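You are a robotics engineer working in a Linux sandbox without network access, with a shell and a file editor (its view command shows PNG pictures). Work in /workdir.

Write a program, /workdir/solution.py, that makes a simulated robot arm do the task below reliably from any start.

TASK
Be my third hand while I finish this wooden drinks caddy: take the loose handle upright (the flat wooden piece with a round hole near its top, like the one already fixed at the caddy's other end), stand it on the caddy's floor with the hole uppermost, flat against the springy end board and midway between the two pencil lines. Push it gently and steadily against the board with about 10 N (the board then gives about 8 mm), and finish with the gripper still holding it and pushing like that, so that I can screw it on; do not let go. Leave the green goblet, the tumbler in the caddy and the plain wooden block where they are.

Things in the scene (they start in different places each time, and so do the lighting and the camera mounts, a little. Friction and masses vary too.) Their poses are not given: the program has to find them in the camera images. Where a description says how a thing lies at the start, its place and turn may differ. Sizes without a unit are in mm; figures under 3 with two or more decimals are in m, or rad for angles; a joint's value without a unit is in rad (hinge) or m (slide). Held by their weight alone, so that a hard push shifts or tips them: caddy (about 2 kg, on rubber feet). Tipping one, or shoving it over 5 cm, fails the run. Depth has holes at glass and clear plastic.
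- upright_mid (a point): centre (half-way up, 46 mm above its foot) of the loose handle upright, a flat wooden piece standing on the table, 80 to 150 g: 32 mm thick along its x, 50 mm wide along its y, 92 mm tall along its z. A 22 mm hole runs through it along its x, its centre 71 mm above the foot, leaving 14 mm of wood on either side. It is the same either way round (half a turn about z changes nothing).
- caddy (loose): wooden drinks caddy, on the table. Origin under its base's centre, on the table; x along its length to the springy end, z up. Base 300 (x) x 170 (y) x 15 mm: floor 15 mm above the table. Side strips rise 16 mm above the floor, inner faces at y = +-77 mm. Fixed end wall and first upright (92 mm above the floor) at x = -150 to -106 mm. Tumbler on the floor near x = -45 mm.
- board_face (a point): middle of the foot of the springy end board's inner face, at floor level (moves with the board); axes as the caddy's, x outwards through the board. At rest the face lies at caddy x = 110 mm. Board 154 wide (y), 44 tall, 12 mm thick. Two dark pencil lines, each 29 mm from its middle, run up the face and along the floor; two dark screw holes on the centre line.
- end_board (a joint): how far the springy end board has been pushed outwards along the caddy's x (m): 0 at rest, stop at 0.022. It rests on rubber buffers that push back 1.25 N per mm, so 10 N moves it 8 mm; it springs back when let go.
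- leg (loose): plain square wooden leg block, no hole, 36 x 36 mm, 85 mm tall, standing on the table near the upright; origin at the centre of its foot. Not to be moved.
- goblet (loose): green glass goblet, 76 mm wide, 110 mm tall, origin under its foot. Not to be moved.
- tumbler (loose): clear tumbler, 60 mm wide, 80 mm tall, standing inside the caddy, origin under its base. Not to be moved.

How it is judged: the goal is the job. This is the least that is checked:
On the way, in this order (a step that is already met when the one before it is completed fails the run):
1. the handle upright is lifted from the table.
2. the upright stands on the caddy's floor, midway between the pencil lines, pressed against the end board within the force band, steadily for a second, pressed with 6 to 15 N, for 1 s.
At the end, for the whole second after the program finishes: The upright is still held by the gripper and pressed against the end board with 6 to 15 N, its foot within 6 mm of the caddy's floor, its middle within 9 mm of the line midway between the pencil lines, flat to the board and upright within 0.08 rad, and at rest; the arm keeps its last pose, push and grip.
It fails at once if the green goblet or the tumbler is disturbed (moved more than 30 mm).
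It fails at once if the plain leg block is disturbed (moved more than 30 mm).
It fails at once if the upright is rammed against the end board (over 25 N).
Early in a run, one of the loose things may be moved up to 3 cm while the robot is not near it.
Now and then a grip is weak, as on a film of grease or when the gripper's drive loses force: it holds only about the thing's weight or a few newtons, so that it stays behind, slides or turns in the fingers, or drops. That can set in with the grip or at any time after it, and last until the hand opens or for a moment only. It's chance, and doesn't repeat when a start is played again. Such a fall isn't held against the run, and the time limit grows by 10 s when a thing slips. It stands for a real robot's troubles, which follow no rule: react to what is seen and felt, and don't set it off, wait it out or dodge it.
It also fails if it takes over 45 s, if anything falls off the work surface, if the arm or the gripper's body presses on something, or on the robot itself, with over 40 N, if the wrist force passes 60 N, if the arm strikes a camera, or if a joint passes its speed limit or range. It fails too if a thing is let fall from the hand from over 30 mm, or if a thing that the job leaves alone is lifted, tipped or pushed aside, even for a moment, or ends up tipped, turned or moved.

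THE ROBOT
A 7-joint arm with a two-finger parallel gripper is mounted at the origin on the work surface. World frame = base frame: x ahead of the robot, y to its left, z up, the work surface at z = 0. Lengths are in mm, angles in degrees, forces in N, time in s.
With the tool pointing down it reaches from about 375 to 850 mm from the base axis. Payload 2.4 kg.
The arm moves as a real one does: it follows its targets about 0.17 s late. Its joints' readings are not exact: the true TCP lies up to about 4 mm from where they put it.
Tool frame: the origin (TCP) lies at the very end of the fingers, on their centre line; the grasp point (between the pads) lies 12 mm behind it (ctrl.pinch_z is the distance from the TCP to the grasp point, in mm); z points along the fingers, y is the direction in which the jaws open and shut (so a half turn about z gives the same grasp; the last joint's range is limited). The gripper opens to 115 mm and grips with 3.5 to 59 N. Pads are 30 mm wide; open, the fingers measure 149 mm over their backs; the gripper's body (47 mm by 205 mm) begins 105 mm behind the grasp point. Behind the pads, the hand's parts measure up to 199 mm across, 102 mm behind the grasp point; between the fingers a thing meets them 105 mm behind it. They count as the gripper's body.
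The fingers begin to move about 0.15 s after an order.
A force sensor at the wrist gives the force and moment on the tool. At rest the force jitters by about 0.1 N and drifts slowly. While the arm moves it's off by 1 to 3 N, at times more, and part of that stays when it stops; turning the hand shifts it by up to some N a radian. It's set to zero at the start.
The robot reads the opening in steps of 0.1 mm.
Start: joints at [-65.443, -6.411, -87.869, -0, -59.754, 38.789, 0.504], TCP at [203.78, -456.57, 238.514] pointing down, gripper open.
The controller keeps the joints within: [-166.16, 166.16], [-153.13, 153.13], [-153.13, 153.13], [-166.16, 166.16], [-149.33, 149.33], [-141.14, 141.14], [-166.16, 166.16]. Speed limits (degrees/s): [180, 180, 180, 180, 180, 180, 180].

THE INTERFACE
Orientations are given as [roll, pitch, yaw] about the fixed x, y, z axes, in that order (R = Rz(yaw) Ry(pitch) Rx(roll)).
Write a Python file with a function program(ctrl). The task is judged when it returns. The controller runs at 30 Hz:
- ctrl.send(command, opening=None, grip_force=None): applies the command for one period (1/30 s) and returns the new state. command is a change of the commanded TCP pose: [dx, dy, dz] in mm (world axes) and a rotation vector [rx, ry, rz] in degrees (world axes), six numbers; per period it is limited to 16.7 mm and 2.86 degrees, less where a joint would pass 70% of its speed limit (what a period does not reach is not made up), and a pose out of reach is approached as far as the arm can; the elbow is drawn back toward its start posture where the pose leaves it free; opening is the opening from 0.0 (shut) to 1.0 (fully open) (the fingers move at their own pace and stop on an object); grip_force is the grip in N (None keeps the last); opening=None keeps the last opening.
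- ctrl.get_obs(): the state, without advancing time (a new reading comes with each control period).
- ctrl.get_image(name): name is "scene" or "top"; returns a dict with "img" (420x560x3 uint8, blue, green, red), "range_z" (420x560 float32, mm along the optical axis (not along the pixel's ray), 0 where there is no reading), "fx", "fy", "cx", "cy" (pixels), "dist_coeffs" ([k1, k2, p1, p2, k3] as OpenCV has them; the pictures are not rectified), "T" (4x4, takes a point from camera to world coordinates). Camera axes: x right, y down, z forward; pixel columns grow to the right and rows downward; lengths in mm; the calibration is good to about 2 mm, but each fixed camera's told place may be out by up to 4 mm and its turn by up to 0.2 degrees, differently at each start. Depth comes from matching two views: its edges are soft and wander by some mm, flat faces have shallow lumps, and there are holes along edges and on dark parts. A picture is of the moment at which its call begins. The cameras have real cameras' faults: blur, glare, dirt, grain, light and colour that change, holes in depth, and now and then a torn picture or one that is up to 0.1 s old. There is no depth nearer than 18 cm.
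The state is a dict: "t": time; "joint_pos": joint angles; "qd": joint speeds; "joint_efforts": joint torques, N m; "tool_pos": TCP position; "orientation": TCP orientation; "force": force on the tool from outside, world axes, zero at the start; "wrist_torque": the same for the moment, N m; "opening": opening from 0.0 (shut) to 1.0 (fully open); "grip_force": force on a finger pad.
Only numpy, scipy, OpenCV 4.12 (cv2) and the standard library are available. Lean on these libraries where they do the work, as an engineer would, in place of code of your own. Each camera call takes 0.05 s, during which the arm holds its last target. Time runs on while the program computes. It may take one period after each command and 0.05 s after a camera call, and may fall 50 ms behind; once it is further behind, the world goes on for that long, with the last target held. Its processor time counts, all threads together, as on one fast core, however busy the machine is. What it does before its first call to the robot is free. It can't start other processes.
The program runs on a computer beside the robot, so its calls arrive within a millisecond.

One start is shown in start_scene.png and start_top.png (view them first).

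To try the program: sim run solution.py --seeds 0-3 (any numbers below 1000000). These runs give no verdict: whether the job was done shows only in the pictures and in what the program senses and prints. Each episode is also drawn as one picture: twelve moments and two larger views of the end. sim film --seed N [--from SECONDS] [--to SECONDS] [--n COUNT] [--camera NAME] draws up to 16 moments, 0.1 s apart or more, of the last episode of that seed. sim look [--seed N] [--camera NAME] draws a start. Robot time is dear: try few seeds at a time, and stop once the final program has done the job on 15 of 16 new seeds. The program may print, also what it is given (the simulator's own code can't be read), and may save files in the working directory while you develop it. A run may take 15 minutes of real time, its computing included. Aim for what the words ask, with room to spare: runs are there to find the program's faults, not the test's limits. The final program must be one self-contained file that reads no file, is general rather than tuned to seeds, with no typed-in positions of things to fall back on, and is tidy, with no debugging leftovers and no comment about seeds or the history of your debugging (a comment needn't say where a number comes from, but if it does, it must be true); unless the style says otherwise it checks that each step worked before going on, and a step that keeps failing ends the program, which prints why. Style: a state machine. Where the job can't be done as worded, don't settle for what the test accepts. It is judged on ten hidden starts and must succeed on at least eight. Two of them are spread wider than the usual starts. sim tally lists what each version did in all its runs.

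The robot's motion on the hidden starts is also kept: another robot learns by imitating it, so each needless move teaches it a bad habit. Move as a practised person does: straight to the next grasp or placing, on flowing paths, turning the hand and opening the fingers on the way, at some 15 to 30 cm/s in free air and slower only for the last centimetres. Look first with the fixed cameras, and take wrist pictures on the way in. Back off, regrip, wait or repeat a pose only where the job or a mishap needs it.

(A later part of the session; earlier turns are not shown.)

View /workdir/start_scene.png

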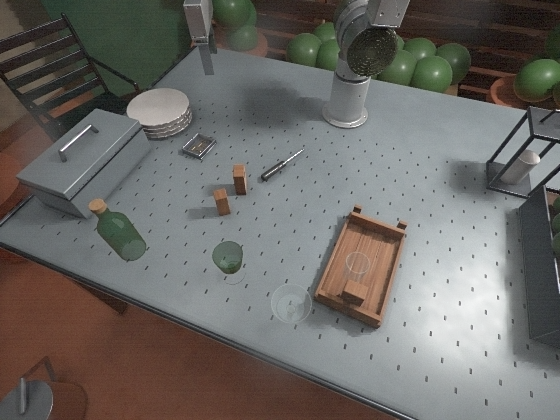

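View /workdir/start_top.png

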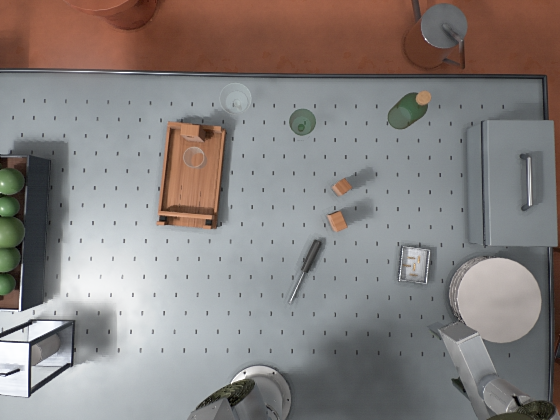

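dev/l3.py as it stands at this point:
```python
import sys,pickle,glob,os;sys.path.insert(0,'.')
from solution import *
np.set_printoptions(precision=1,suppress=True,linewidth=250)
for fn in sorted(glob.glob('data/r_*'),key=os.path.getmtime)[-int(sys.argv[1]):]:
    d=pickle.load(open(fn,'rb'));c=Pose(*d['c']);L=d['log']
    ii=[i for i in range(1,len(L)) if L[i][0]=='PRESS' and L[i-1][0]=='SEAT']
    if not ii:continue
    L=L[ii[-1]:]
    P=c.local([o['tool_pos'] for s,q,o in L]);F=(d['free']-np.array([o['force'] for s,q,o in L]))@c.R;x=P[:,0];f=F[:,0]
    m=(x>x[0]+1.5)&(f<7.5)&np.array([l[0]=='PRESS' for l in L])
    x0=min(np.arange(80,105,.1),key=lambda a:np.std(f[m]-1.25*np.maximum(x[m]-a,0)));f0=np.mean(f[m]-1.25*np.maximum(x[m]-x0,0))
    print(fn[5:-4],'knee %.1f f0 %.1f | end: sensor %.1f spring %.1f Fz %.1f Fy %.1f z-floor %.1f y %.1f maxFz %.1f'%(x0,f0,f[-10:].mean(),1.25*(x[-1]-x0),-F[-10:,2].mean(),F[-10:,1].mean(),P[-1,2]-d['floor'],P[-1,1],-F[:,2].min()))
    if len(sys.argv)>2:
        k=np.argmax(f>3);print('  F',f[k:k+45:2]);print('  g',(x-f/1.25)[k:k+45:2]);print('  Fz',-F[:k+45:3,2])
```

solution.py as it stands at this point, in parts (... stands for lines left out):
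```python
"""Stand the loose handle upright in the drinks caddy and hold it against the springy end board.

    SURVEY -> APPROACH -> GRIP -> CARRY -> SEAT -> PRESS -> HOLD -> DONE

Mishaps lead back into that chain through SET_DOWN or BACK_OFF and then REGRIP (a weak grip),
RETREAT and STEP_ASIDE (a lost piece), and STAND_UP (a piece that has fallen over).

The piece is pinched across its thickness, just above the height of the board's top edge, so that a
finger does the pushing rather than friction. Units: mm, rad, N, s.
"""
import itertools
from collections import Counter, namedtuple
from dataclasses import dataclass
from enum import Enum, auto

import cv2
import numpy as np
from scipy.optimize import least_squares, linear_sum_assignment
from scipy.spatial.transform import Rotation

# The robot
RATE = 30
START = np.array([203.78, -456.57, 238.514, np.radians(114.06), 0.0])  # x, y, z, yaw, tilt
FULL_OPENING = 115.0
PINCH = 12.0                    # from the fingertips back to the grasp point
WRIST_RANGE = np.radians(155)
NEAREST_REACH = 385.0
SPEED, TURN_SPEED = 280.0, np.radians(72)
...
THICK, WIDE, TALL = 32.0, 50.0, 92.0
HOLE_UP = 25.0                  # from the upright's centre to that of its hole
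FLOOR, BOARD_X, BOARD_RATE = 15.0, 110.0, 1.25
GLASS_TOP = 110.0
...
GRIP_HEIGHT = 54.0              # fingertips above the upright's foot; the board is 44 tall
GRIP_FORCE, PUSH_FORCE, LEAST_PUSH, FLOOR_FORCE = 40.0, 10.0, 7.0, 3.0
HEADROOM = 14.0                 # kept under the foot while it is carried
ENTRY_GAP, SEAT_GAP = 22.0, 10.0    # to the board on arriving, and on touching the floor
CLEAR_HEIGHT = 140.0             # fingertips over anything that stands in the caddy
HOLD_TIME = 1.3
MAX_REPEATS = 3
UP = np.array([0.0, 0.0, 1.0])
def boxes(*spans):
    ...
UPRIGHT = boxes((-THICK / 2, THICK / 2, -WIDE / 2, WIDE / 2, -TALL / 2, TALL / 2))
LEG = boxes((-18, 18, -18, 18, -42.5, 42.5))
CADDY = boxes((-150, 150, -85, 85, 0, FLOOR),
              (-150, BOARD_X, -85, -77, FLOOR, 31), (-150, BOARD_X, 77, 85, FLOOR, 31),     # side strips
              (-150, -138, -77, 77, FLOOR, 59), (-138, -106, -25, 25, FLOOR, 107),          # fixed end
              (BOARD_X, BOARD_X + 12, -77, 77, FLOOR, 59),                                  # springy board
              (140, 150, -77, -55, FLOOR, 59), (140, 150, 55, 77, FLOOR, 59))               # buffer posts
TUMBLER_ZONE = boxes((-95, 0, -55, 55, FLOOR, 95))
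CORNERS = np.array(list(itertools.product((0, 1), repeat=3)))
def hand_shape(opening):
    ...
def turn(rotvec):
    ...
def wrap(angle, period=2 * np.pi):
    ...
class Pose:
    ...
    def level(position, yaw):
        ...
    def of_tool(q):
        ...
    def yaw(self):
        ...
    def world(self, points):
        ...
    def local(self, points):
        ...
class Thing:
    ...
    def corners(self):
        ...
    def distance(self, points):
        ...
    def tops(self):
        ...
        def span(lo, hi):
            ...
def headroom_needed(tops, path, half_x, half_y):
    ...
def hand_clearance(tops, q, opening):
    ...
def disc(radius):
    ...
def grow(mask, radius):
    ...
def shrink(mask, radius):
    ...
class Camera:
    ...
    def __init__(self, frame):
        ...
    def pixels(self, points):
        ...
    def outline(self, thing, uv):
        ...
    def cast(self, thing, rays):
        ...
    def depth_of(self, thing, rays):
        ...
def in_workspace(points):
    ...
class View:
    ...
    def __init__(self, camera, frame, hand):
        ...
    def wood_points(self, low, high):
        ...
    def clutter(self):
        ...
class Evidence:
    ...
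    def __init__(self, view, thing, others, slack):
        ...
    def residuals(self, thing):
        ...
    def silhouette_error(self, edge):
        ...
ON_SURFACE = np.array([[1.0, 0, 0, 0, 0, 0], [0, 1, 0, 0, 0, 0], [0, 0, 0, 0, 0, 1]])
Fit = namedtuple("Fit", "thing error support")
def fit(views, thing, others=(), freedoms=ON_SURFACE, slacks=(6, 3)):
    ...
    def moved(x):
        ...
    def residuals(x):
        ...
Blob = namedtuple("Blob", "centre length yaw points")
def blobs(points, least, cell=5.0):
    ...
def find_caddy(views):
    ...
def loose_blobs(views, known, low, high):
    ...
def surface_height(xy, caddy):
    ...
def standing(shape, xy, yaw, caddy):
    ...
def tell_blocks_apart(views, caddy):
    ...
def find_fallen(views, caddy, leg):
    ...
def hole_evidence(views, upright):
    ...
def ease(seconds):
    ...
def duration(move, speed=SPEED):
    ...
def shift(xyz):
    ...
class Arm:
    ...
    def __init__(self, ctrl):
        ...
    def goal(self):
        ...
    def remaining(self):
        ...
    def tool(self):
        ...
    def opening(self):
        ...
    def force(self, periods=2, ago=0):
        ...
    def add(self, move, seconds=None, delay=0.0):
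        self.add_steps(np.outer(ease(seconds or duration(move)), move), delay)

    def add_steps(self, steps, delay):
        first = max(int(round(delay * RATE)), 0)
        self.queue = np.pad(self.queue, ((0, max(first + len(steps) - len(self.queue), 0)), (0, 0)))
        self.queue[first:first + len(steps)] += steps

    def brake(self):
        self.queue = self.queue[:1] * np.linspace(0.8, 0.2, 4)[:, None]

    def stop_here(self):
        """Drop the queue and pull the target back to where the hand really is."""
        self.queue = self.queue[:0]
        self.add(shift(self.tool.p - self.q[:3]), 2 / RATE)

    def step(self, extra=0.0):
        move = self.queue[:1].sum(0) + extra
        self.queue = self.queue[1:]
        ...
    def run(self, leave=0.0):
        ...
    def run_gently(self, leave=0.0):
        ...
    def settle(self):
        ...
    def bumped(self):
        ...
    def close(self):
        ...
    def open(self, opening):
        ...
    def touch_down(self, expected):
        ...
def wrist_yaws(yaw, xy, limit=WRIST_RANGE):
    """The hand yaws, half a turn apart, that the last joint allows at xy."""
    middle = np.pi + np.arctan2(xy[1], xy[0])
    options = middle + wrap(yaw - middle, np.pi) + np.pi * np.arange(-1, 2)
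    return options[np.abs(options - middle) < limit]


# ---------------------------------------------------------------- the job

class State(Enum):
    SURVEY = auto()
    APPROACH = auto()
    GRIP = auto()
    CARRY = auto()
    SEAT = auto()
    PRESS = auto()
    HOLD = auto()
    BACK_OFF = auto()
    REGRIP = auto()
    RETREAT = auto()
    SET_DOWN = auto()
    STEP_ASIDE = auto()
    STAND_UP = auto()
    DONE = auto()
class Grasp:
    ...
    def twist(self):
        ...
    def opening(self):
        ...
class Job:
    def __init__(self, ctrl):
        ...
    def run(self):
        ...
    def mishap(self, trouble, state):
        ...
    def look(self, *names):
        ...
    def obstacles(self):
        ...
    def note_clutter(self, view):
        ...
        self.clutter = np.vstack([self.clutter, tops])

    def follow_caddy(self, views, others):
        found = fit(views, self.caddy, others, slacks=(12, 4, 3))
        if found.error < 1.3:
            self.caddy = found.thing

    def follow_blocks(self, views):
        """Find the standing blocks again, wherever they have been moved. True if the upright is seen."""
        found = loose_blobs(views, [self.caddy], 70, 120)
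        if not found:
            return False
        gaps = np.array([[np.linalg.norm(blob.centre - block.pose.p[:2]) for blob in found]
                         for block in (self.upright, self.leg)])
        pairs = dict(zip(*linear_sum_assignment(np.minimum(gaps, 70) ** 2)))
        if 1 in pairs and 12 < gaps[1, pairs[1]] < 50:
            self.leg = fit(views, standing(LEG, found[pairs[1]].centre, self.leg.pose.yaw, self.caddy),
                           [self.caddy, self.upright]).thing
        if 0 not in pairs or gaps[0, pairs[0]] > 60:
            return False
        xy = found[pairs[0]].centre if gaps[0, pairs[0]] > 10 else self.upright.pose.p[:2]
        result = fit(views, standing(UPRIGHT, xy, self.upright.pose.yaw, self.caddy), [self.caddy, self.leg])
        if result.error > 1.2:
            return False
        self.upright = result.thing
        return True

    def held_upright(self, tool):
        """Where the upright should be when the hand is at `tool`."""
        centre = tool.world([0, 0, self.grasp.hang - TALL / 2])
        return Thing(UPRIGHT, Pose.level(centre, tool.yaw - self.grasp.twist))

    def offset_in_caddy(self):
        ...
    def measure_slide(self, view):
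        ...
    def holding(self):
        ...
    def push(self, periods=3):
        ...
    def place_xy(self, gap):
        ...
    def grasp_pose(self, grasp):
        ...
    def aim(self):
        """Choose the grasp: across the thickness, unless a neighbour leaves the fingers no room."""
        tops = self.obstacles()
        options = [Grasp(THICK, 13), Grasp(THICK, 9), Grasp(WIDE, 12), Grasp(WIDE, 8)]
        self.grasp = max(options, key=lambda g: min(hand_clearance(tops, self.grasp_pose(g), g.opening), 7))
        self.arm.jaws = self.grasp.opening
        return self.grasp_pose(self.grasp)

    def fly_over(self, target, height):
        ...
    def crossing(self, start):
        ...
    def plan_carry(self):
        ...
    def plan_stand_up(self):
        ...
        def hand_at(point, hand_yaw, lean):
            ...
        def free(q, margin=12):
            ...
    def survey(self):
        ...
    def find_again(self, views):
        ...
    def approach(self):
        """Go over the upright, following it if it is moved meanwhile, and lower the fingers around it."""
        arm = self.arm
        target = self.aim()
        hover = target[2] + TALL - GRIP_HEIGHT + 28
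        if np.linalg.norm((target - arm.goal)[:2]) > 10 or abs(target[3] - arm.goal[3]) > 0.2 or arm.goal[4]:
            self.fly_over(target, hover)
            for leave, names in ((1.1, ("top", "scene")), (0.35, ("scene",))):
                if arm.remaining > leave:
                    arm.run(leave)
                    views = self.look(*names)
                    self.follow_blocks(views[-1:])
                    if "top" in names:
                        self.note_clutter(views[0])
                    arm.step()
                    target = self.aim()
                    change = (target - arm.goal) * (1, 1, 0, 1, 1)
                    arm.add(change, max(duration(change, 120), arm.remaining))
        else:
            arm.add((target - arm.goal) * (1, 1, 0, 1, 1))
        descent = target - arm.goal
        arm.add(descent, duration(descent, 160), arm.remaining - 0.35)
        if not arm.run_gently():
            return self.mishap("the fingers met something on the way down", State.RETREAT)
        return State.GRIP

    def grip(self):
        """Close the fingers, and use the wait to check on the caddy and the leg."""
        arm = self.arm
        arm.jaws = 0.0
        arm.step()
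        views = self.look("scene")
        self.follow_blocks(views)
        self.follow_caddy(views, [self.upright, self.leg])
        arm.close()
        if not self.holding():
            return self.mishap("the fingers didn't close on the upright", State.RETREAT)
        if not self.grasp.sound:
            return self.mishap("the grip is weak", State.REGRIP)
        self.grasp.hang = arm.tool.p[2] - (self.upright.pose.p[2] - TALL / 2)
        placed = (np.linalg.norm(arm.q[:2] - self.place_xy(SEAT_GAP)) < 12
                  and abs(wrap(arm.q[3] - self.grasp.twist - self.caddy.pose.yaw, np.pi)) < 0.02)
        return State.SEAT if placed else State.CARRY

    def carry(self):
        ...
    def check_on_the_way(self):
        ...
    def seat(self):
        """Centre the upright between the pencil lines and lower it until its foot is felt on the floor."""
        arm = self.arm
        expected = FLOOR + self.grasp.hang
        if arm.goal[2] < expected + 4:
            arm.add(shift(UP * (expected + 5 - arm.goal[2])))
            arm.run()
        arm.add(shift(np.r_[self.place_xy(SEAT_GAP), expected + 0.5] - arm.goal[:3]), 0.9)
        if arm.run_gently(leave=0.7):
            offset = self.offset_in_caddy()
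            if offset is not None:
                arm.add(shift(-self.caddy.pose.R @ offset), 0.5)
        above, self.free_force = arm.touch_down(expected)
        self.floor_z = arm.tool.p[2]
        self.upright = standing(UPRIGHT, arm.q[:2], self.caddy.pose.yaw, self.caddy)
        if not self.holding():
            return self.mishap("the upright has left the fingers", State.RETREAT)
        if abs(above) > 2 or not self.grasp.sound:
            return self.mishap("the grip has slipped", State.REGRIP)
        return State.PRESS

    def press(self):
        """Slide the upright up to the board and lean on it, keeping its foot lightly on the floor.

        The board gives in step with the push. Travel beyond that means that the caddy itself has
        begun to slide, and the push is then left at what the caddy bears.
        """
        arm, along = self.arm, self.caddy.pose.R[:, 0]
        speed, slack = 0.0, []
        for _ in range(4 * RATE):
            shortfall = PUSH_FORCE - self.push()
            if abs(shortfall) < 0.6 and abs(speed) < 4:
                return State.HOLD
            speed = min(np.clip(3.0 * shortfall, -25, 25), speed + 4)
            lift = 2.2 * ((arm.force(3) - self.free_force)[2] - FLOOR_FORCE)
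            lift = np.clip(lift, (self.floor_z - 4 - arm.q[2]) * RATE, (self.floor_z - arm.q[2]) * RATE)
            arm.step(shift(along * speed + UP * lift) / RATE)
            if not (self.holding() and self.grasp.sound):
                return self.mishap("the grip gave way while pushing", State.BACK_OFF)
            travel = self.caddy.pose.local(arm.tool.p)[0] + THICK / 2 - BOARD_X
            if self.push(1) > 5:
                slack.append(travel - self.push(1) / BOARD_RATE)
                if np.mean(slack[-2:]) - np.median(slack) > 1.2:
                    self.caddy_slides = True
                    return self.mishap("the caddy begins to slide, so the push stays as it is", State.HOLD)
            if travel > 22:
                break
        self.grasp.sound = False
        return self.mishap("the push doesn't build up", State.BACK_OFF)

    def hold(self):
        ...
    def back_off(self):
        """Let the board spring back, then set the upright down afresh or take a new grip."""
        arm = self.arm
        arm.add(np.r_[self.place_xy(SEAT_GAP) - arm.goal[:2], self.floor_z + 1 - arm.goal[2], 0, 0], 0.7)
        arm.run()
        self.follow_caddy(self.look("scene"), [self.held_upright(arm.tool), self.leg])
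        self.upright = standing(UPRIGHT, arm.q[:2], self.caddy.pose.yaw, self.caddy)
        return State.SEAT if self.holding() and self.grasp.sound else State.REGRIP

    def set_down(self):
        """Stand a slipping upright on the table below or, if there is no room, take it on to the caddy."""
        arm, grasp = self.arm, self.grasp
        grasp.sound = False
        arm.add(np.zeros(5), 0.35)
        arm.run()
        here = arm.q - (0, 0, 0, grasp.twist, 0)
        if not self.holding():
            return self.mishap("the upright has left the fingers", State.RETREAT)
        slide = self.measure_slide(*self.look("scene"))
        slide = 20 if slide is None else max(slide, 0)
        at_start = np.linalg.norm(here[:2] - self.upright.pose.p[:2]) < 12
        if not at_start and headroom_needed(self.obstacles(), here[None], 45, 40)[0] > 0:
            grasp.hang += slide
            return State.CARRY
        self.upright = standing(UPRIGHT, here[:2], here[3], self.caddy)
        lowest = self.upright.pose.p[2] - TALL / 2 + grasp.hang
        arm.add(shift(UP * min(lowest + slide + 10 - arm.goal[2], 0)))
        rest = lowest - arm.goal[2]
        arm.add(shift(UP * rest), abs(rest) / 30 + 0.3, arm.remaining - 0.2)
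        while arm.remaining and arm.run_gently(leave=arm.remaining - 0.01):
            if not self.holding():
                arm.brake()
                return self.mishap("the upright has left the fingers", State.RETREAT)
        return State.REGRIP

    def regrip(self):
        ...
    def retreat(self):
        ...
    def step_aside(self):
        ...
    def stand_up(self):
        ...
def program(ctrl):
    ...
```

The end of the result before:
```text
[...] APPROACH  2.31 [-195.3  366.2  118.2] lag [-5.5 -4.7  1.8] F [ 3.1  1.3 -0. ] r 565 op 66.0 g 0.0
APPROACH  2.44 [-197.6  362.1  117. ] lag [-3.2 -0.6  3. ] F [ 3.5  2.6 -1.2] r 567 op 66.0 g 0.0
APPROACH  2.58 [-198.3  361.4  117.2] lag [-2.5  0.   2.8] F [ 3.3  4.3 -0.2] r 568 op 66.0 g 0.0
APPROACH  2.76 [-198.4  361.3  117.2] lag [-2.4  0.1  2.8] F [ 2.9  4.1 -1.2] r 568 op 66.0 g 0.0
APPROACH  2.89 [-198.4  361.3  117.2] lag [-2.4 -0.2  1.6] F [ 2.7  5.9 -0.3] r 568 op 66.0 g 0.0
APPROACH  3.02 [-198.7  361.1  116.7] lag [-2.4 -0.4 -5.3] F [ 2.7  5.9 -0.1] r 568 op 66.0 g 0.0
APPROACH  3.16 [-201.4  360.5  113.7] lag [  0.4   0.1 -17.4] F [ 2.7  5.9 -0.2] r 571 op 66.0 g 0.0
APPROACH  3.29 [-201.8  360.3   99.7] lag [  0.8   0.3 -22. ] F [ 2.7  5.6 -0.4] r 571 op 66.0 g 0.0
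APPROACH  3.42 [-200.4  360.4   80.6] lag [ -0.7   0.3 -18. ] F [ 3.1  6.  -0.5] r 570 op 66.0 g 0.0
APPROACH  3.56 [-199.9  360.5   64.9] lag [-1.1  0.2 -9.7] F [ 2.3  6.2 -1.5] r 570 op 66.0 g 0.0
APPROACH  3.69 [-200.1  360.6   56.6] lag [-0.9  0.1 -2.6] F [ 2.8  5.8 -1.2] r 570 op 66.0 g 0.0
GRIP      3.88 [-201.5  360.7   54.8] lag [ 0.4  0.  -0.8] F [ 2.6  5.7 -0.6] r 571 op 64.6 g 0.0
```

```bash
cd /workdir; python3 - <<'E'
exec(open('dev/ed.py').read())
between('    def brake','    def stop_here','''    def brake(self):
        """Run out level within a few periods, going no lower than the hand is now."""
        self.queue = self.queue[:1] * (1, 1, 0, 1, 1) * np.linspace(0.8, 0.2, 4)[:, None]
        self.add(shift(UP * max(self.tool.p[2] - self.q[2], 0)), 2 / RATE)

''')
between('    def follow_blocks','    def held_upright','''    def follow(self, view, block, other):
        """A standing block where it is now, in case it has been moved. Unchanged if it can't be seen."""
        def gap(blob, thing):
            return np.linalg.norm(blob.centre - thing.pose.p[:2])

        for blob in loose_blobs([view], [self.caddy], 70, 120):
            if gap(blob, block) < min(gap(blob, other), 55):
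                xy = blob.centre if gap(blob, block) > 10 else block.pose.p[:2]
                found = fit([view], standing(block.shape, xy, block.pose.yaw, self.caddy), [self.caddy, other])
                if found.error < 1.2:
                    return found.thing
        return block

''')
rep("from scipy.optimize import least_squares, linear_sum_assignment","from scipy.optimize import least_squares")
rep('''                    self.follow_blocks(views[-1:])
''','''                    self.leg = self.follow(views[-1], self.leg, self.upright)
                    self.upright = self.follow(views[-1], self.upright, self.leg)
''')
rep('''        arm.jaws = 0.0
        arm.step()
        views = self.look("scene")
        self.follow_blocks(views)
        self.follow_caddy(views, [self.upright, self.leg])
''','''        arm.jaws = 0.0
        arm.step()
        view, = self.look("scene")
        self.leg = self.follow(view, self.leg, self.upright)
        self.follow_caddy([view], [self.upright, self.leg])
        arm.step()
        self.free_force = arm.force(3)
''')
rep("return State.SEAT if placed else State.CARRY","""self.floor_z = FLOOR + self.grasp.hang
        return State.CENTRE if placed else State.CARRY""")
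rep('''        if arm.goal[2] < expected + 4:
            arm.add(shift(UP * (expected + 5 - arm.goal[2])))
            arm.run()
''','')
rep('''    def press(self)''','''    def centre(self):
        """Shift an upright that already stands on the floor to the middle of the pencil lines."""
        arm = self.arm
        offset = self.offset_in_caddy()
        target = self.place_xy(SEAT_GAP) - (0 if offset is None else (self.caddy.pose.R @ offset)[:2])
        if np.linalg.norm(target - arm.goal[:2]) > 2:
            arm.add(np.r_[target - arm.goal[:2], 0, 0, 0], 0.5)
            arm.run()
        return State.PRESS

    def press(self)''')
rep("return State.SEAT if self.holding() and","return State.CENTRE if self.holding() and")
rep("then set the upright down afresh or","then centre the upright afresh or")
rep("    SET_DOWN = auto()\n","    CENTRE = auto()\n    SET_DOWN = auto()\n")
rep("(self.floor_z - arm.q[2]) * RATE)","(self.floor_z + 2 - arm.q[2]) * RATE)")
rep('''        self.grasp = max(options, key=lambda g: min(hand_clearance(tops, self.grasp_pose(g), g.opening), 7))
''','''
        def merit(grasp):
            chosen_before = self.grasp is not None and self.grasp.span == grasp.span
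            return min(hand_clearance(tops, self.grasp_pose(grasp), grasp.opening) + 2 * chosen_before, 7)

        self.grasp = max(options, key=merit)
''')
rep('''        while arm.remaining and arm.run_gently(leave=arm.remaining - 0.01):
            if not self.holding():
                arm.brake()
                return self.mishap("the upright has left the fingers", State.RETREAT)
''','''        while arm.remaining:
            arm.step()
            if not self.holding():
                arm.brake()
                return self.mishap("the upright has left the fingers", State.RETREAT)
            if arm.bumped():
                arm.stop_here()
                break
''')
rep('''Mishaps lead back into that chain through SET_DOWN or BACK_OFF and then REGRIP (a weak grip),
''','''Mishaps lead back into that chain through SET_DOWN or BACK_OFF, REGRIP and CENTRE (a weak grip),
''')
save()
E
sed -i "s/L\[i-1\]\[0\]=='SEAT'/L[i-1][0] in('SEAT','CENTRE','GRIP')/" dev/l3.py; sed -n '/^class Job/,$p' solution.py; awk 'length>120' solution.py; wc -l solution.py
```

```text
class Job:
    def __init__(self, ctrl):
        self.ctrl, self.arm = ctrl, Arm(ctrl)
        self.cameras = {}
        self.caddy = self.upright = self.leg = self.grasp = None
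        self.clutter = np.zeros((0, 3))
        self.free_force = np.zeros(3)
        self.floor_z = 0.0
        self.caddy_slides = False
        self.troubles = Counter()

    def run(self):
        state = State.SURVEY
        while state is not State.DONE:
            state = getattr(self, state.name.lower())()

    def mishap(self, trouble, state):
        """Report a failed step and go to the state that deals with it, unless it keeps failing."""
        self.troubles[trouble] += 1
        if self.troubles[trouble] > MAX_REPEATS:
            print(f"Giving up: {trouble}, again and again.")
            return State.DONE
        print(f"{self.arm.obs['t']:.1f} s: {trouble}; going to {state.name}.")
        return state

    # ---- seeing and feeling

    def look(self, *names):
        views = []
        for name in names:
            self.arm.obs = self.ctrl.get_obs()
            hand = Thing(hand_shape(self.arm.opening), self.arm.tool)
            frame = self.ctrl.get_image(name)
            if name not in self.cameras:
                self.cameras[name] = Camera(frame)
            views.append(View(self.cameras[name], frame, hand))
        return views

    def obstacles(self):
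        tumbler = Thing(TUMBLER_ZONE, self.caddy.pose)
        return np.vstack([self.clutter, self.caddy.tops(), tumbler.tops(), self.leg.tops()])

    def note_clutter(self, view):
        tops = view.clutter()
        for thing in (self.caddy, self.upright, self.leg):
            tops = tops[thing.distance(tops) > 12]
        self.clutter = np.vstack([self.clutter, tops])

    def follow_caddy(self, views, others):
        found = fit(views, self.caddy, others, slacks=(12, 4, 3))
        if found.error < 1.3:
            self.caddy = found.thing

    def follow(self, view, block, other):
        """A standing block where it is now, in case it has been moved. Unchanged if it can't be seen."""
        def gap(blob, thing):
            return np.linalg.norm(blob.centre - thing.pose.p[:2])

        for blob in loose_blobs([view], [self.caddy], 70, 120):
            if gap(blob, block) < min(gap(blob, other), 55):
                xy = blob.centre if gap(blob, block) > 10 else block.pose.p[:2]
                found = fit([view], standing(block.shape, xy, block.pose.yaw, self.caddy), [self.caddy, other])
                if found.error < 1.2:
                    return found.thing
        return block

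    def held_upright(self, tool):
        """Where the upright should be when the hand is at `tool`."""
        centre = tool.world([0, 0, self.grasp.hang - TALL / 2])
        return Thing(UPRIGHT, Pose.level(centre, tool.yaw - self.grasp.twist))

    def offset_in_caddy(self):
        """Where the held upright is, less where the joints put it, in the caddy's axes. None if unclear."""
        view, = self.look("scene")
        expected = self.held_upright(view.hand.pose)
        found = fit([view], expected, [self.caddy, self.leg], ON_SURFACE[:2], slacks=(6, 4))
        offset = (found.thing.pose.p - expected.pose.p) @ self.caddy.pose.R
        return offset if found.error < 1.2 and np.linalg.norm(offset) < 20 else None

    def measure_slide(self, view):
        """How far the upright has slid down in the fingers. None if unclear."""
        expected = self.held_upright(view.hand.pose)
        found = fit([view], expected, [self.caddy, self.leg], np.eye(6)[:3], slacks=(9, 4))
        return expected.pose.p[2] - found.thing.pose.p[2] if found.error < 1.2 else None

    def holding(self):
        """Whether the wood is between the pads. Notes any weakening of the grip."""
        if self.arm.obs["grip_force"] < GRIP_FORCE / 2:
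            self.grasp.sound = False
        return abs(self.arm.opening - self.grasp.span) < 3

    def push(self, periods=3):
        return (self.free_force - self.arm.force(periods)) @ self.caddy.pose.R[:, 0]

    # ---- planning

    def place_xy(self, gap):
        return self.caddy.pose.world([BOARD_X - THICK / 2 - gap, 0, 0])[:2]

    def grasp_pose(self, grasp):
        """The hand's pose on the upright that needs the least turning, now and on the way to the board."""
        pose = self.upright.pose
        yaws = itertools.product(wrist_yaws(pose.yaw + grasp.twist, pose.p),
                                 wrist_yaws(self.caddy.pose.yaw + grasp.twist, self.place_xy(0)))
        yaw = min(yaws, key=lambda y: 1.2 * abs(y[0] - self.arm.goal[3]) + abs(y[1] - y[0]))[0]
        return np.r_[pose.p + UP * (GRIP_HEIGHT - TALL / 2), yaw, 0.0]

    def aim(self):
        """Choose the grasp: across the thickness, unless a neighbour leaves the fingers no room."""
        tops = self.obstacles()
        options = [Grasp(THICK, 13), Grasp(THICK, 9), Grasp(WIDE, 12), Grasp(WIDE, 8)]

        def merit(grasp):
            chosen_before = self.grasp is not None and self.grasp.span == grasp.span
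            return min(hand_clearance(tops, self.grasp_pose(grasp), grasp.opening) + 2 * chosen_before, 7)

        self.grasp = max(options, key=merit)
        self.arm.jaws = self.grasp.opening
        return self.grasp_pose(self.grasp)

    def fly_over(self, target, height):
        """Queue a straight move to above `target`, at `height` or over whatever is in the way."""
        arm = self.arm
        path = np.linspace(arm.goal, np.r_[target[:2], height, target[3:]], 25)
        needed = headroom_needed(self.obstacles(), path, 30, self.arm.jaws / 2 + 30) + 20
        if (path[:, 2] < needed).any():
            path[-1, 2] = max(height, needed.max())
        if arm.goal[2] < path[-1, 2] - 5:
            arm.add(shift(UP * (path[-1, 2] - arm.goal[2])), delay=arm.remaining)
        arm.add(path[-1] - arm.goal, delay=arm.remaining - 0.25)

    def crossing(self, start):
        """The level path to the board, bowed if that avoids a climb, and the hand heights it needs."""
        grasp, xy, tops = self.grasp, self.place_xy(ENTRY_GAP), self.obstacles()
        yaw = min(wrist_yaws(self.caddy.pose.yaw + grasp.twist, xy), key=lambda y: abs(y - start[3]))
        move = np.r_[xy - start[:2], 0, yaw - start[3], -start[4]]
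        aside = shift(np.cross(UP, move[:3]))
        options = []
        for bow in (0, 0.06, -0.06, 0.12, -0.12, 0.18, -0.18):
            share = np.cumsum(ease(duration(move, SPEED / (1 + abs(bow)))))
            path = start + np.outer(share, move) + np.outer(bow * np.sin(np.pi * share), aside)
            under = headroom_needed(tops, path - (0, 0, 0, grasp.twist, 0), THICK / 2 + 13, WIDE / 2 + 13)
            cramped = max(NEAREST_REACH - np.hypot(*path[:, :2].T).min(), 0)
            options.append((under.max() + 100 * abs(bow) + 5 * cramped, path, under + HEADROOM + grasp.hang))
        return min(options, key=lambda option: option[0])[1:]

    def plan_carry(self):
        """Queue a lift, a crossing and a descent that overlap as far as the obstacles allow."""
        arm = self.arm
        start, delay = arm.goal, arm.remaining
        path, needed = self.crossing(start)
        rise = max(needed.max() + 4 - start[2], 0)
        fall = start[2] + rise - (FLOOR + HEADROOM + self.grasp.hang)
        up = rise * ease(duration(shift(UP * rise), 180))
        down = fall * ease(duration(shift(UP * fall), 120))

        # Leave the spot only when well lifted, so that a piece that stays behind isn't swept over.
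        needed[0] = max(needed[0], start[2] + min(0.6 * rise, 25))
        periods = np.arange(len(path))
        set_off = max((np.searchsorted(start[2] + np.cumsum(up), needed) - periods).max(), 0)
        sink = (periods - np.searchsorted(np.cumsum(down), start[2] + rise - needed, "right")).max() + 1
        sink = set_off + max(sink, len(path) - 0.7 * len(down))
        arm.add_steps(np.outer(up, shift(UP)), delay)
        arm.add_steps(np.diff(path, axis=0, prepend=[start]), delay + set_off / RATE)
        arm.add_steps(np.outer(down, shift(-UP)), delay + sink / RATE)

    def plan_stand_up(self):
        """The grasp, and the hand's poses for taking up and setting down the lying upright.

        Where a leaning hand has no room, the piece is only moved, still lying, to where it has.
        """
        pose, tops = self.upright.pose, self.obstacles()
        on_face = abs(pose.R[2, 0]) > abs(pose.R[2, 1])
        grasp = Grasp(WIDE if on_face else THICK, 11)
        lying_height, above_centre = (THICK / 2, 11.0) if on_face else (WIDE / 2, 6.0)
        heading, righting = np.arctan2(pose.R[1, 2], pose.R[0, 2]), np.arccos(pose.R[2, 2])
        yaw = min(wrist_yaws(heading, pose.p, WRIST_RANGE - 0.6), key=lambda y: abs(y - self.arm.q[3]))
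        sense = np.sign(np.cos(yaw - heading))

        def hand_at(point, hand_yaw, lean):
            q = np.r_[point, hand_yaw, sense * lean]
            return np.r_[Pose.of_tool(q).world([0, 0, PINCH]), q[3:]]

        def free(q, margin=12):
            return hand_clearance(tops, q, grasp.opening) > margin

        spots = [pose.p[:2] + reach * np.array([np.cos(angle), np.sin(angle)])
                 for reach in (0, 70, 140, 210, 280) for angle in np.arange(8 if reach else 1) * np.pi / 4]
        spots = [xy for xy in spots if NEAREST_REACH + 60 < np.linalg.norm(xy) < 680
                 and headroom_needed(tops, np.r_[xy, 0, 0][None], 60, 60)[0] == 0]
        targets = [(xy, yaw + swing) for xy in spots for swing in np.radians([0, 45, -45, 90, -90])
                   if abs(yaw + swing - np.pi - np.arctan2(xy[1], xy[0])) < WRIST_RANGE - 0.6]
        for lean in np.radians([45, 35, 25]):
            pick = hand_at(pose.p + UP * above_centre, yaw, lean)
            if free(pick, 5):
                places = (hand_at([*xy, TALL / 2], new_yaw, lean - righting) for xy, new_yaw in targets)
                place = next(filter(free, places), None)
                if place is not None:
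                    return grasp, pick, place
        pick = hand_at(pose.p + UP * above_centre, yaw, 0)
        if free(pick, 2):
            for xy, new_yaw in targets:
                point = [*xy, lying_height + above_centre]
                if all(free(hand_at(point, new_yaw, lean)) for lean in (0.8, -0.8, 0)):
                    return grasp, pick, hand_at(point, new_yaw, np.pi / 2 - righting)
        return None

    # ---- states

    def survey(self):
        """Find everything with both cameras."""
        views = self.look("top", "scene")
        if self.leg is not None:
            return self.find_again(views)
        self.caddy = find_caddy(views)
        if self.caddy is None:
            return self.mishap("the caddy is not in sight", State.SURVEY)
        self.upright, self.leg = tell_blocks_apart(views, self.caddy)
        if self.upright is None:
            return self.mishap("the upright can't be told from the leg", State.SURVEY)
        self.note_clutter(views[0])

        # Split the cameras' disagreement, so that either can be used alone from now on.
        top, scene = (fit([view], self.upright, [self.leg], slacks=(4,)).thing.pose.p for view in views)
        self.cameras["top"].pose.p -= (top - scene) / 2
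        self.cameras["scene"].pose.p += (top - scene) / 2
        self.upright.pose.p = (top + scene) / 2
        return State.APPROACH

    def find_again(self, views):
        self.follow_caddy(views, [self.leg])
        self.upright = find_fallen(views, self.caddy, self.leg)
        if self.upright is None:
            return self.mishap("the upright is not in sight", State.STEP_ASIDE)
        if self.upright.pose.R[2, 2] > 0.99:
            return State.APPROACH
        evidence = hole_evidence(views, self.upright)
        if abs(evidence) < 0.12:
            return self.mishap("the upright lies with its hole out of sight", State.STEP_ASIDE)
        if evidence < 0:
            self.upright.pose.R = self.upright.pose.R @ turn([np.pi, 0, 0])
        return self.mishap("the upright has fallen over", State.STAND_UP)

    def approach(self):
        """Go over the upright, following it if it is moved meanwhile, and lower the fingers around it."""
        arm = self.arm
        target = self.aim()
        hover = target[2] + TALL - GRIP_HEIGHT + 28
        if np.linalg.norm((target - arm.goal)[:2]) > 10 or abs(target[3] - arm.goal[3]) > 0.2 or arm.goal[4]:
            self.fly_over(target, hover)
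            for leave, names in ((1.1, ("top", "scene")), (0.35, ("scene",))):
                if arm.remaining > leave:
                    arm.run(leave)
                    views = self.look(*names)
                    self.leg = self.follow(views[-1], self.leg, self.upright)
                    self.upright = self.follow(views[-1], self.upright, self.leg)
                    if "top" in names:
                        self.note_clutter(views[0])
                    arm.step()
                    target = self.aim()
                    change = (target - arm.goal) * (1, 1, 0, 1, 1)
                    arm.add(change, max(duration(change, 120), arm.remaining))
        else:
            arm.add((target - arm.goal) * (1, 1, 0, 1, 1))
        descent = target - arm.goal
        arm.add(descent, duration(descent, 160), arm.remaining - 0.35)
        if not arm.run_gently():
            return self.mishap("the fingers met something on the way down", State.RETREAT)
        return State.GRIP

    def grip(self):
        """Close the fingers, and use the wait to check on the caddy and the leg."""
        arm = self.arm
        arm.jaws = 0.0
        arm.step()
        view, = self.look("scene")
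        self.leg = self.follow(view, self.leg, self.upright)
        self.follow_caddy([view], [self.upright, self.leg])
        arm.step()
        self.free_force = arm.force(3)
        arm.close()
        if not self.holding():
            return self.mishap("the fingers didn't close on the upright", State.RETREAT)
        if not self.grasp.sound:
            return self.mishap("the grip is weak", State.REGRIP)
        self.grasp.hang = arm.tool.p[2] - (self.upright.pose.p[2] - TALL / 2)
        placed = (np.linalg.norm(arm.q[:2] - self.place_xy(SEAT_GAP)) < 12
                  and abs(wrap(arm.q[3] - self.grasp.twist - self.caddy.pose.yaw, np.pi)) < 0.02)
        self.floor_z = FLOOR + self.grasp.hang
        return State.CENTRE if placed else State.CARRY

    def carry(self):
        """Take the upright, low over the table, to just above the floor in front of the board."""
        arm, was_sound = self.arm, self.grasp.sound
        self.plan_carry()
        checked = False
        while arm.remaining > 0.1:
            arm.step()
            if not checked and np.linalg.norm((arm.goal - arm.q)[:2]) < 230 and arm.q[2] > self.grasp.hang + 35:
                checked = True
                self.check_on_the_way()
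            if not self.holding():
                arm.brake()
                return self.mishap("the upright has left the fingers", State.RETREAT)
            if was_sound and not self.grasp.sound:
                arm.brake()
                return self.mishap("the grip is slipping", State.SET_DOWN)
            if arm.bumped():
                arm.stop_here()
                arm.add(shift(UP * 20), 0.5)
                return self.mishap("the upright bumped into something", State.SET_DOWN)
        return State.SEAT

    def check_on_the_way(self):
        """See that the upright hasn't slid in the fingers, and follow the caddy if it has been moved."""
        arm = self.arm
        view, = self.look("scene")
        if (self.measure_slide(view) or 0) > 9 and (self.measure_slide(*self.look("scene")) or 0) > 9:
            self.grasp.sound = False
        arm.step()
        self.follow_caddy([view], [self.held_upright(view.hand.pose), self.leg])
        arm.add(np.r_[self.place_xy(ENTRY_GAP) - arm.goal[:2], 0,
                      wrap(self.caddy.pose.yaw + self.grasp.twist - arm.goal[3], np.pi), 0], 0.6)

    def seat(self):
        """Centre the upright between the pencil lines and lower it until its foot is felt on the floor."""
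        arm = self.arm
        expected = FLOOR + self.grasp.hang
        arm.add(shift(np.r_[self.place_xy(SEAT_GAP), expected + 0.5] - arm.goal[:3]), 0.9)
        if arm.run_gently(leave=0.7):
            offset = self.offset_in_caddy()
            if offset is not None:
                arm.add(shift(-self.caddy.pose.R @ offset), 0.5)
        above, self.free_force = arm.touch_down(expected)
        self.floor_z = arm.tool.p[2]
        self.upright = standing(UPRIGHT, arm.q[:2], self.caddy.pose.yaw, self.caddy)
        if not self.holding():
            return self.mishap("the upright has left the fingers", State.RETREAT)
        if abs(above) > 2 or not self.grasp.sound:
            return self.mishap("the grip has slipped", State.REGRIP)
        return State.PRESS

    def centre(self):
        """Shift an upright that already stands on the floor to the middle of the pencil lines."""
        arm = self.arm
        offset = self.offset_in_caddy()
        target = self.place_xy(SEAT_GAP) - (0 if offset is None else (self.caddy.pose.R @ offset)[:2])
        if np.linalg.norm(target - arm.goal[:2]) > 2:
            arm.add(np.r_[target - arm.goal[:2], 0, 0, 0], 0.5)
            arm.run()
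        return State.PRESS

    def press(self):
        """Slide the upright up to the board and lean on it, keeping its foot lightly on the floor.

        The board gives in step with the push. Travel beyond that means that the caddy itself has
        begun to slide, and the push is then left at what the caddy bears.
        """
        arm, along = self.arm, self.caddy.pose.R[:, 0]
        speed, slack = 0.0, []
        for _ in range(4 * RATE):
            shortfall = PUSH_FORCE - self.push()
            if abs(shortfall) < 0.6 and abs(speed) < 4:
                return State.HOLD
            speed = min(np.clip(3.0 * shortfall, -25, 25), speed + 4)
            lift = 2.2 * ((arm.force(3) - self.free_force)[2] - FLOOR_FORCE)
            lift = np.clip(lift, (self.floor_z - 4 - arm.q[2]) * RATE, (self.floor_z + 2 - arm.q[2]) * RATE)
            arm.step(shift(along * speed + UP * lift) / RATE)
            if not (self.holding() and self.grasp.sound):
                return self.mishap("the grip gave way while pushing", State.BACK_OFF)
            travel = self.caddy.pose.local(arm.tool.p)[0] + THICK / 2 - BOARD_X
            if self.push(1) > 5:
                slack.append(travel - self.push(1) / BOARD_RATE)
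                if np.mean(slack[-2:]) - np.median(slack) > 1.2:
                    self.caddy_slides = True
                    return self.mishap("the caddy begins to slide, so the push stays as it is", State.HOLD)
            if travel > 22:
                break
        self.grasp.sound = False
        return self.mishap("the push doesn't build up", State.BACK_OFF)

    def hold(self):
        """Keep still, and check the push, the grip and the place."""
        arm = self.arm
        least = LEAST_PUSH if self.caddy_slides else PUSH_FORCE - 2
        for period in range(int(HOLD_TIME * RATE)):
            arm.step()
            if not (self.holding() and self.grasp.sound):
                return self.mishap("the grip gave way while pushing", State.BACK_OFF)
            if not least < self.push(6) < PUSH_FORCE + 2.5:
                return self.mishap("the push has drifted", State.PRESS)
            if period == 6:
                offsets = [o for o in (self.offset_in_caddy(), self.offset_in_caddy()) if o is not None]
                if offsets and np.abs((self.caddy.pose.local(arm.tool.p) + offsets)[:, 1]).min() > 5.5:
                    return self.mishap("the upright is off the centre line", State.BACK_OFF)
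        print(f"Holding the upright against the board with {self.push(15):.1f} N.")
        return State.DONE

    def back_off(self):
        """Let the board spring back, then centre the upright afresh or take a new grip."""
        arm = self.arm
        arm.add(np.r_[self.place_xy(SEAT_GAP) - arm.goal[:2], self.floor_z + 1 - arm.goal[2], 0, 0], 0.7)
        arm.run()
        self.follow_caddy(self.look("scene"), [self.held_upright(arm.tool), self.leg])
        self.upright = standing(UPRIGHT, arm.q[:2], self.caddy.pose.yaw, self.caddy)
        return State.CENTRE if self.holding() and self.grasp.sound else State.REGRIP

    def set_down(self):
        """Stand a slipping upright on the table below or, if there is no room, take it on to the caddy."""
        arm, grasp = self.arm, self.grasp
        grasp.sound = False
        arm.add(np.zeros(5), 0.35)
        arm.run()
        here = arm.q - (0, 0, 0, grasp.twist, 0)
        if not self.holding():
            return self.mishap("the upright has left the fingers", State.RETREAT)
        slide = self.measure_slide(*self.look("scene"))
        slide = 20 if slide is None else max(slide, 0)
        at_start = np.linalg.norm(here[:2] - self.upright.pose.p[:2]) < 12
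        if not at_start and headroom_needed(self.obstacles(), here[None], 45, 40)[0] > 0:
            grasp.hang += slide
            return State.CARRY
        self.upright = standing(UPRIGHT, here[:2], here[3], self.caddy)
        lowest = self.upright.pose.p[2] - TALL / 2 + grasp.hang
        arm.add(shift(UP * min(lowest + slide + 10 - arm.goal[2], 0)))
        rest = lowest - arm.goal[2]
        arm.add(shift(UP * rest), abs(rest) / 30 + 0.3, arm.remaining - 0.2)
        while arm.remaining:
            arm.step()
            if not self.holding():
                arm.brake()
                return self.mishap("the upright has left the fingers", State.RETREAT)
            if arm.bumped():
                arm.stop_here()
                break
        return State.REGRIP

    def regrip(self):
        """Open the fingers around the standing upright and bring them back to the gripping height."""
        arm = self.arm
        self.grasp = Grasp(self.grasp.span, self.grasp.room)
        arm.open(self.grasp.opening)
        change = self.upright.pose.p[2] - TALL / 2 + GRIP_HEIGHT - arm.goal[2]
        if abs(change) > 2:
            arm.add(shift(UP * change))
            arm.run()
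        return State.GRIP

    def retreat(self):
        """Open the fingers and lift them clear."""
        arm = self.arm
        arm.open(self.grasp.opening)
        arm.add(np.r_[0, 0, max(CLEAR_HEIGHT - arm.goal[2], 0), 0, -arm.goal[4]])
        arm.settle()
        return State.SURVEY

    def step_aside(self):
        """Swing the arm about its base, out of the cameras' way."""
        arm = self.arm
        bearing = np.arctan2(arm.q[1], arm.q[0])
        swing = -0.55 if bearing > -0.5 else 0.8
        xy = 450 * np.array([np.cos(bearing + swing), np.sin(bearing + swing)])
        self.fly_over(np.r_[xy, 0, arm.q[3] + swing, 0], 200)
        arm.run()
        return State.SURVEY

    def stand_up(self):
        """Pinch the lying upright with a leaning hand, and lean the other way to set it on its foot."""
        arm = self.arm
        plan = self.plan_stand_up()
        if plan is None:
            print("Giving up: the hand has no room at the fallen upright.")
            return State.DONE
        self.grasp, pick, place = plan
        arm.jaws = self.grasp.opening
        self.fly_over(pick, CLEAR_HEIGHT)
        arm.add(pick - arm.goal, duration(pick - arm.goal, 130), arm.remaining - 0.2)
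        if not arm.run_gently():
            return self.mishap("the fingers met something on the way down", State.RETREAT)
        arm.close()
        if not (self.holding() and self.grasp.sound):
            return self.mishap("the fingers didn't get hold of the fallen upright", State.RETREAT)

        tops, path = self.obstacles(), np.linspace(pick, place, 9)
        path[:, 2] = headroom_needed(tops, path, 65, 55).max() + 65
        while min(hand_clearance(tops, q, self.grasp.span) for q in path) < 12:
            path[:, 2] += 20
        arm.add(shift(UP * (path[0, 2] - pick[2])))
        arm.add((place - pick) * (1, 1, 0, 1, 1), delay=arm.remaining - 0.3)
        arm.add(shift(UP * (place[2] + 10 - arm.goal[2])), delay=arm.remaining - 0.2)
        arm.add(shift(-UP * 8), 0.6, arm.remaining - 0.15)
        if arm.run_gently(leave=0.5) and self.holding():
            arm.touch_down(place[2])
        return State.RETREAT


def program(ctrl):
    Job(ctrl).run()
1099 solution.py
```

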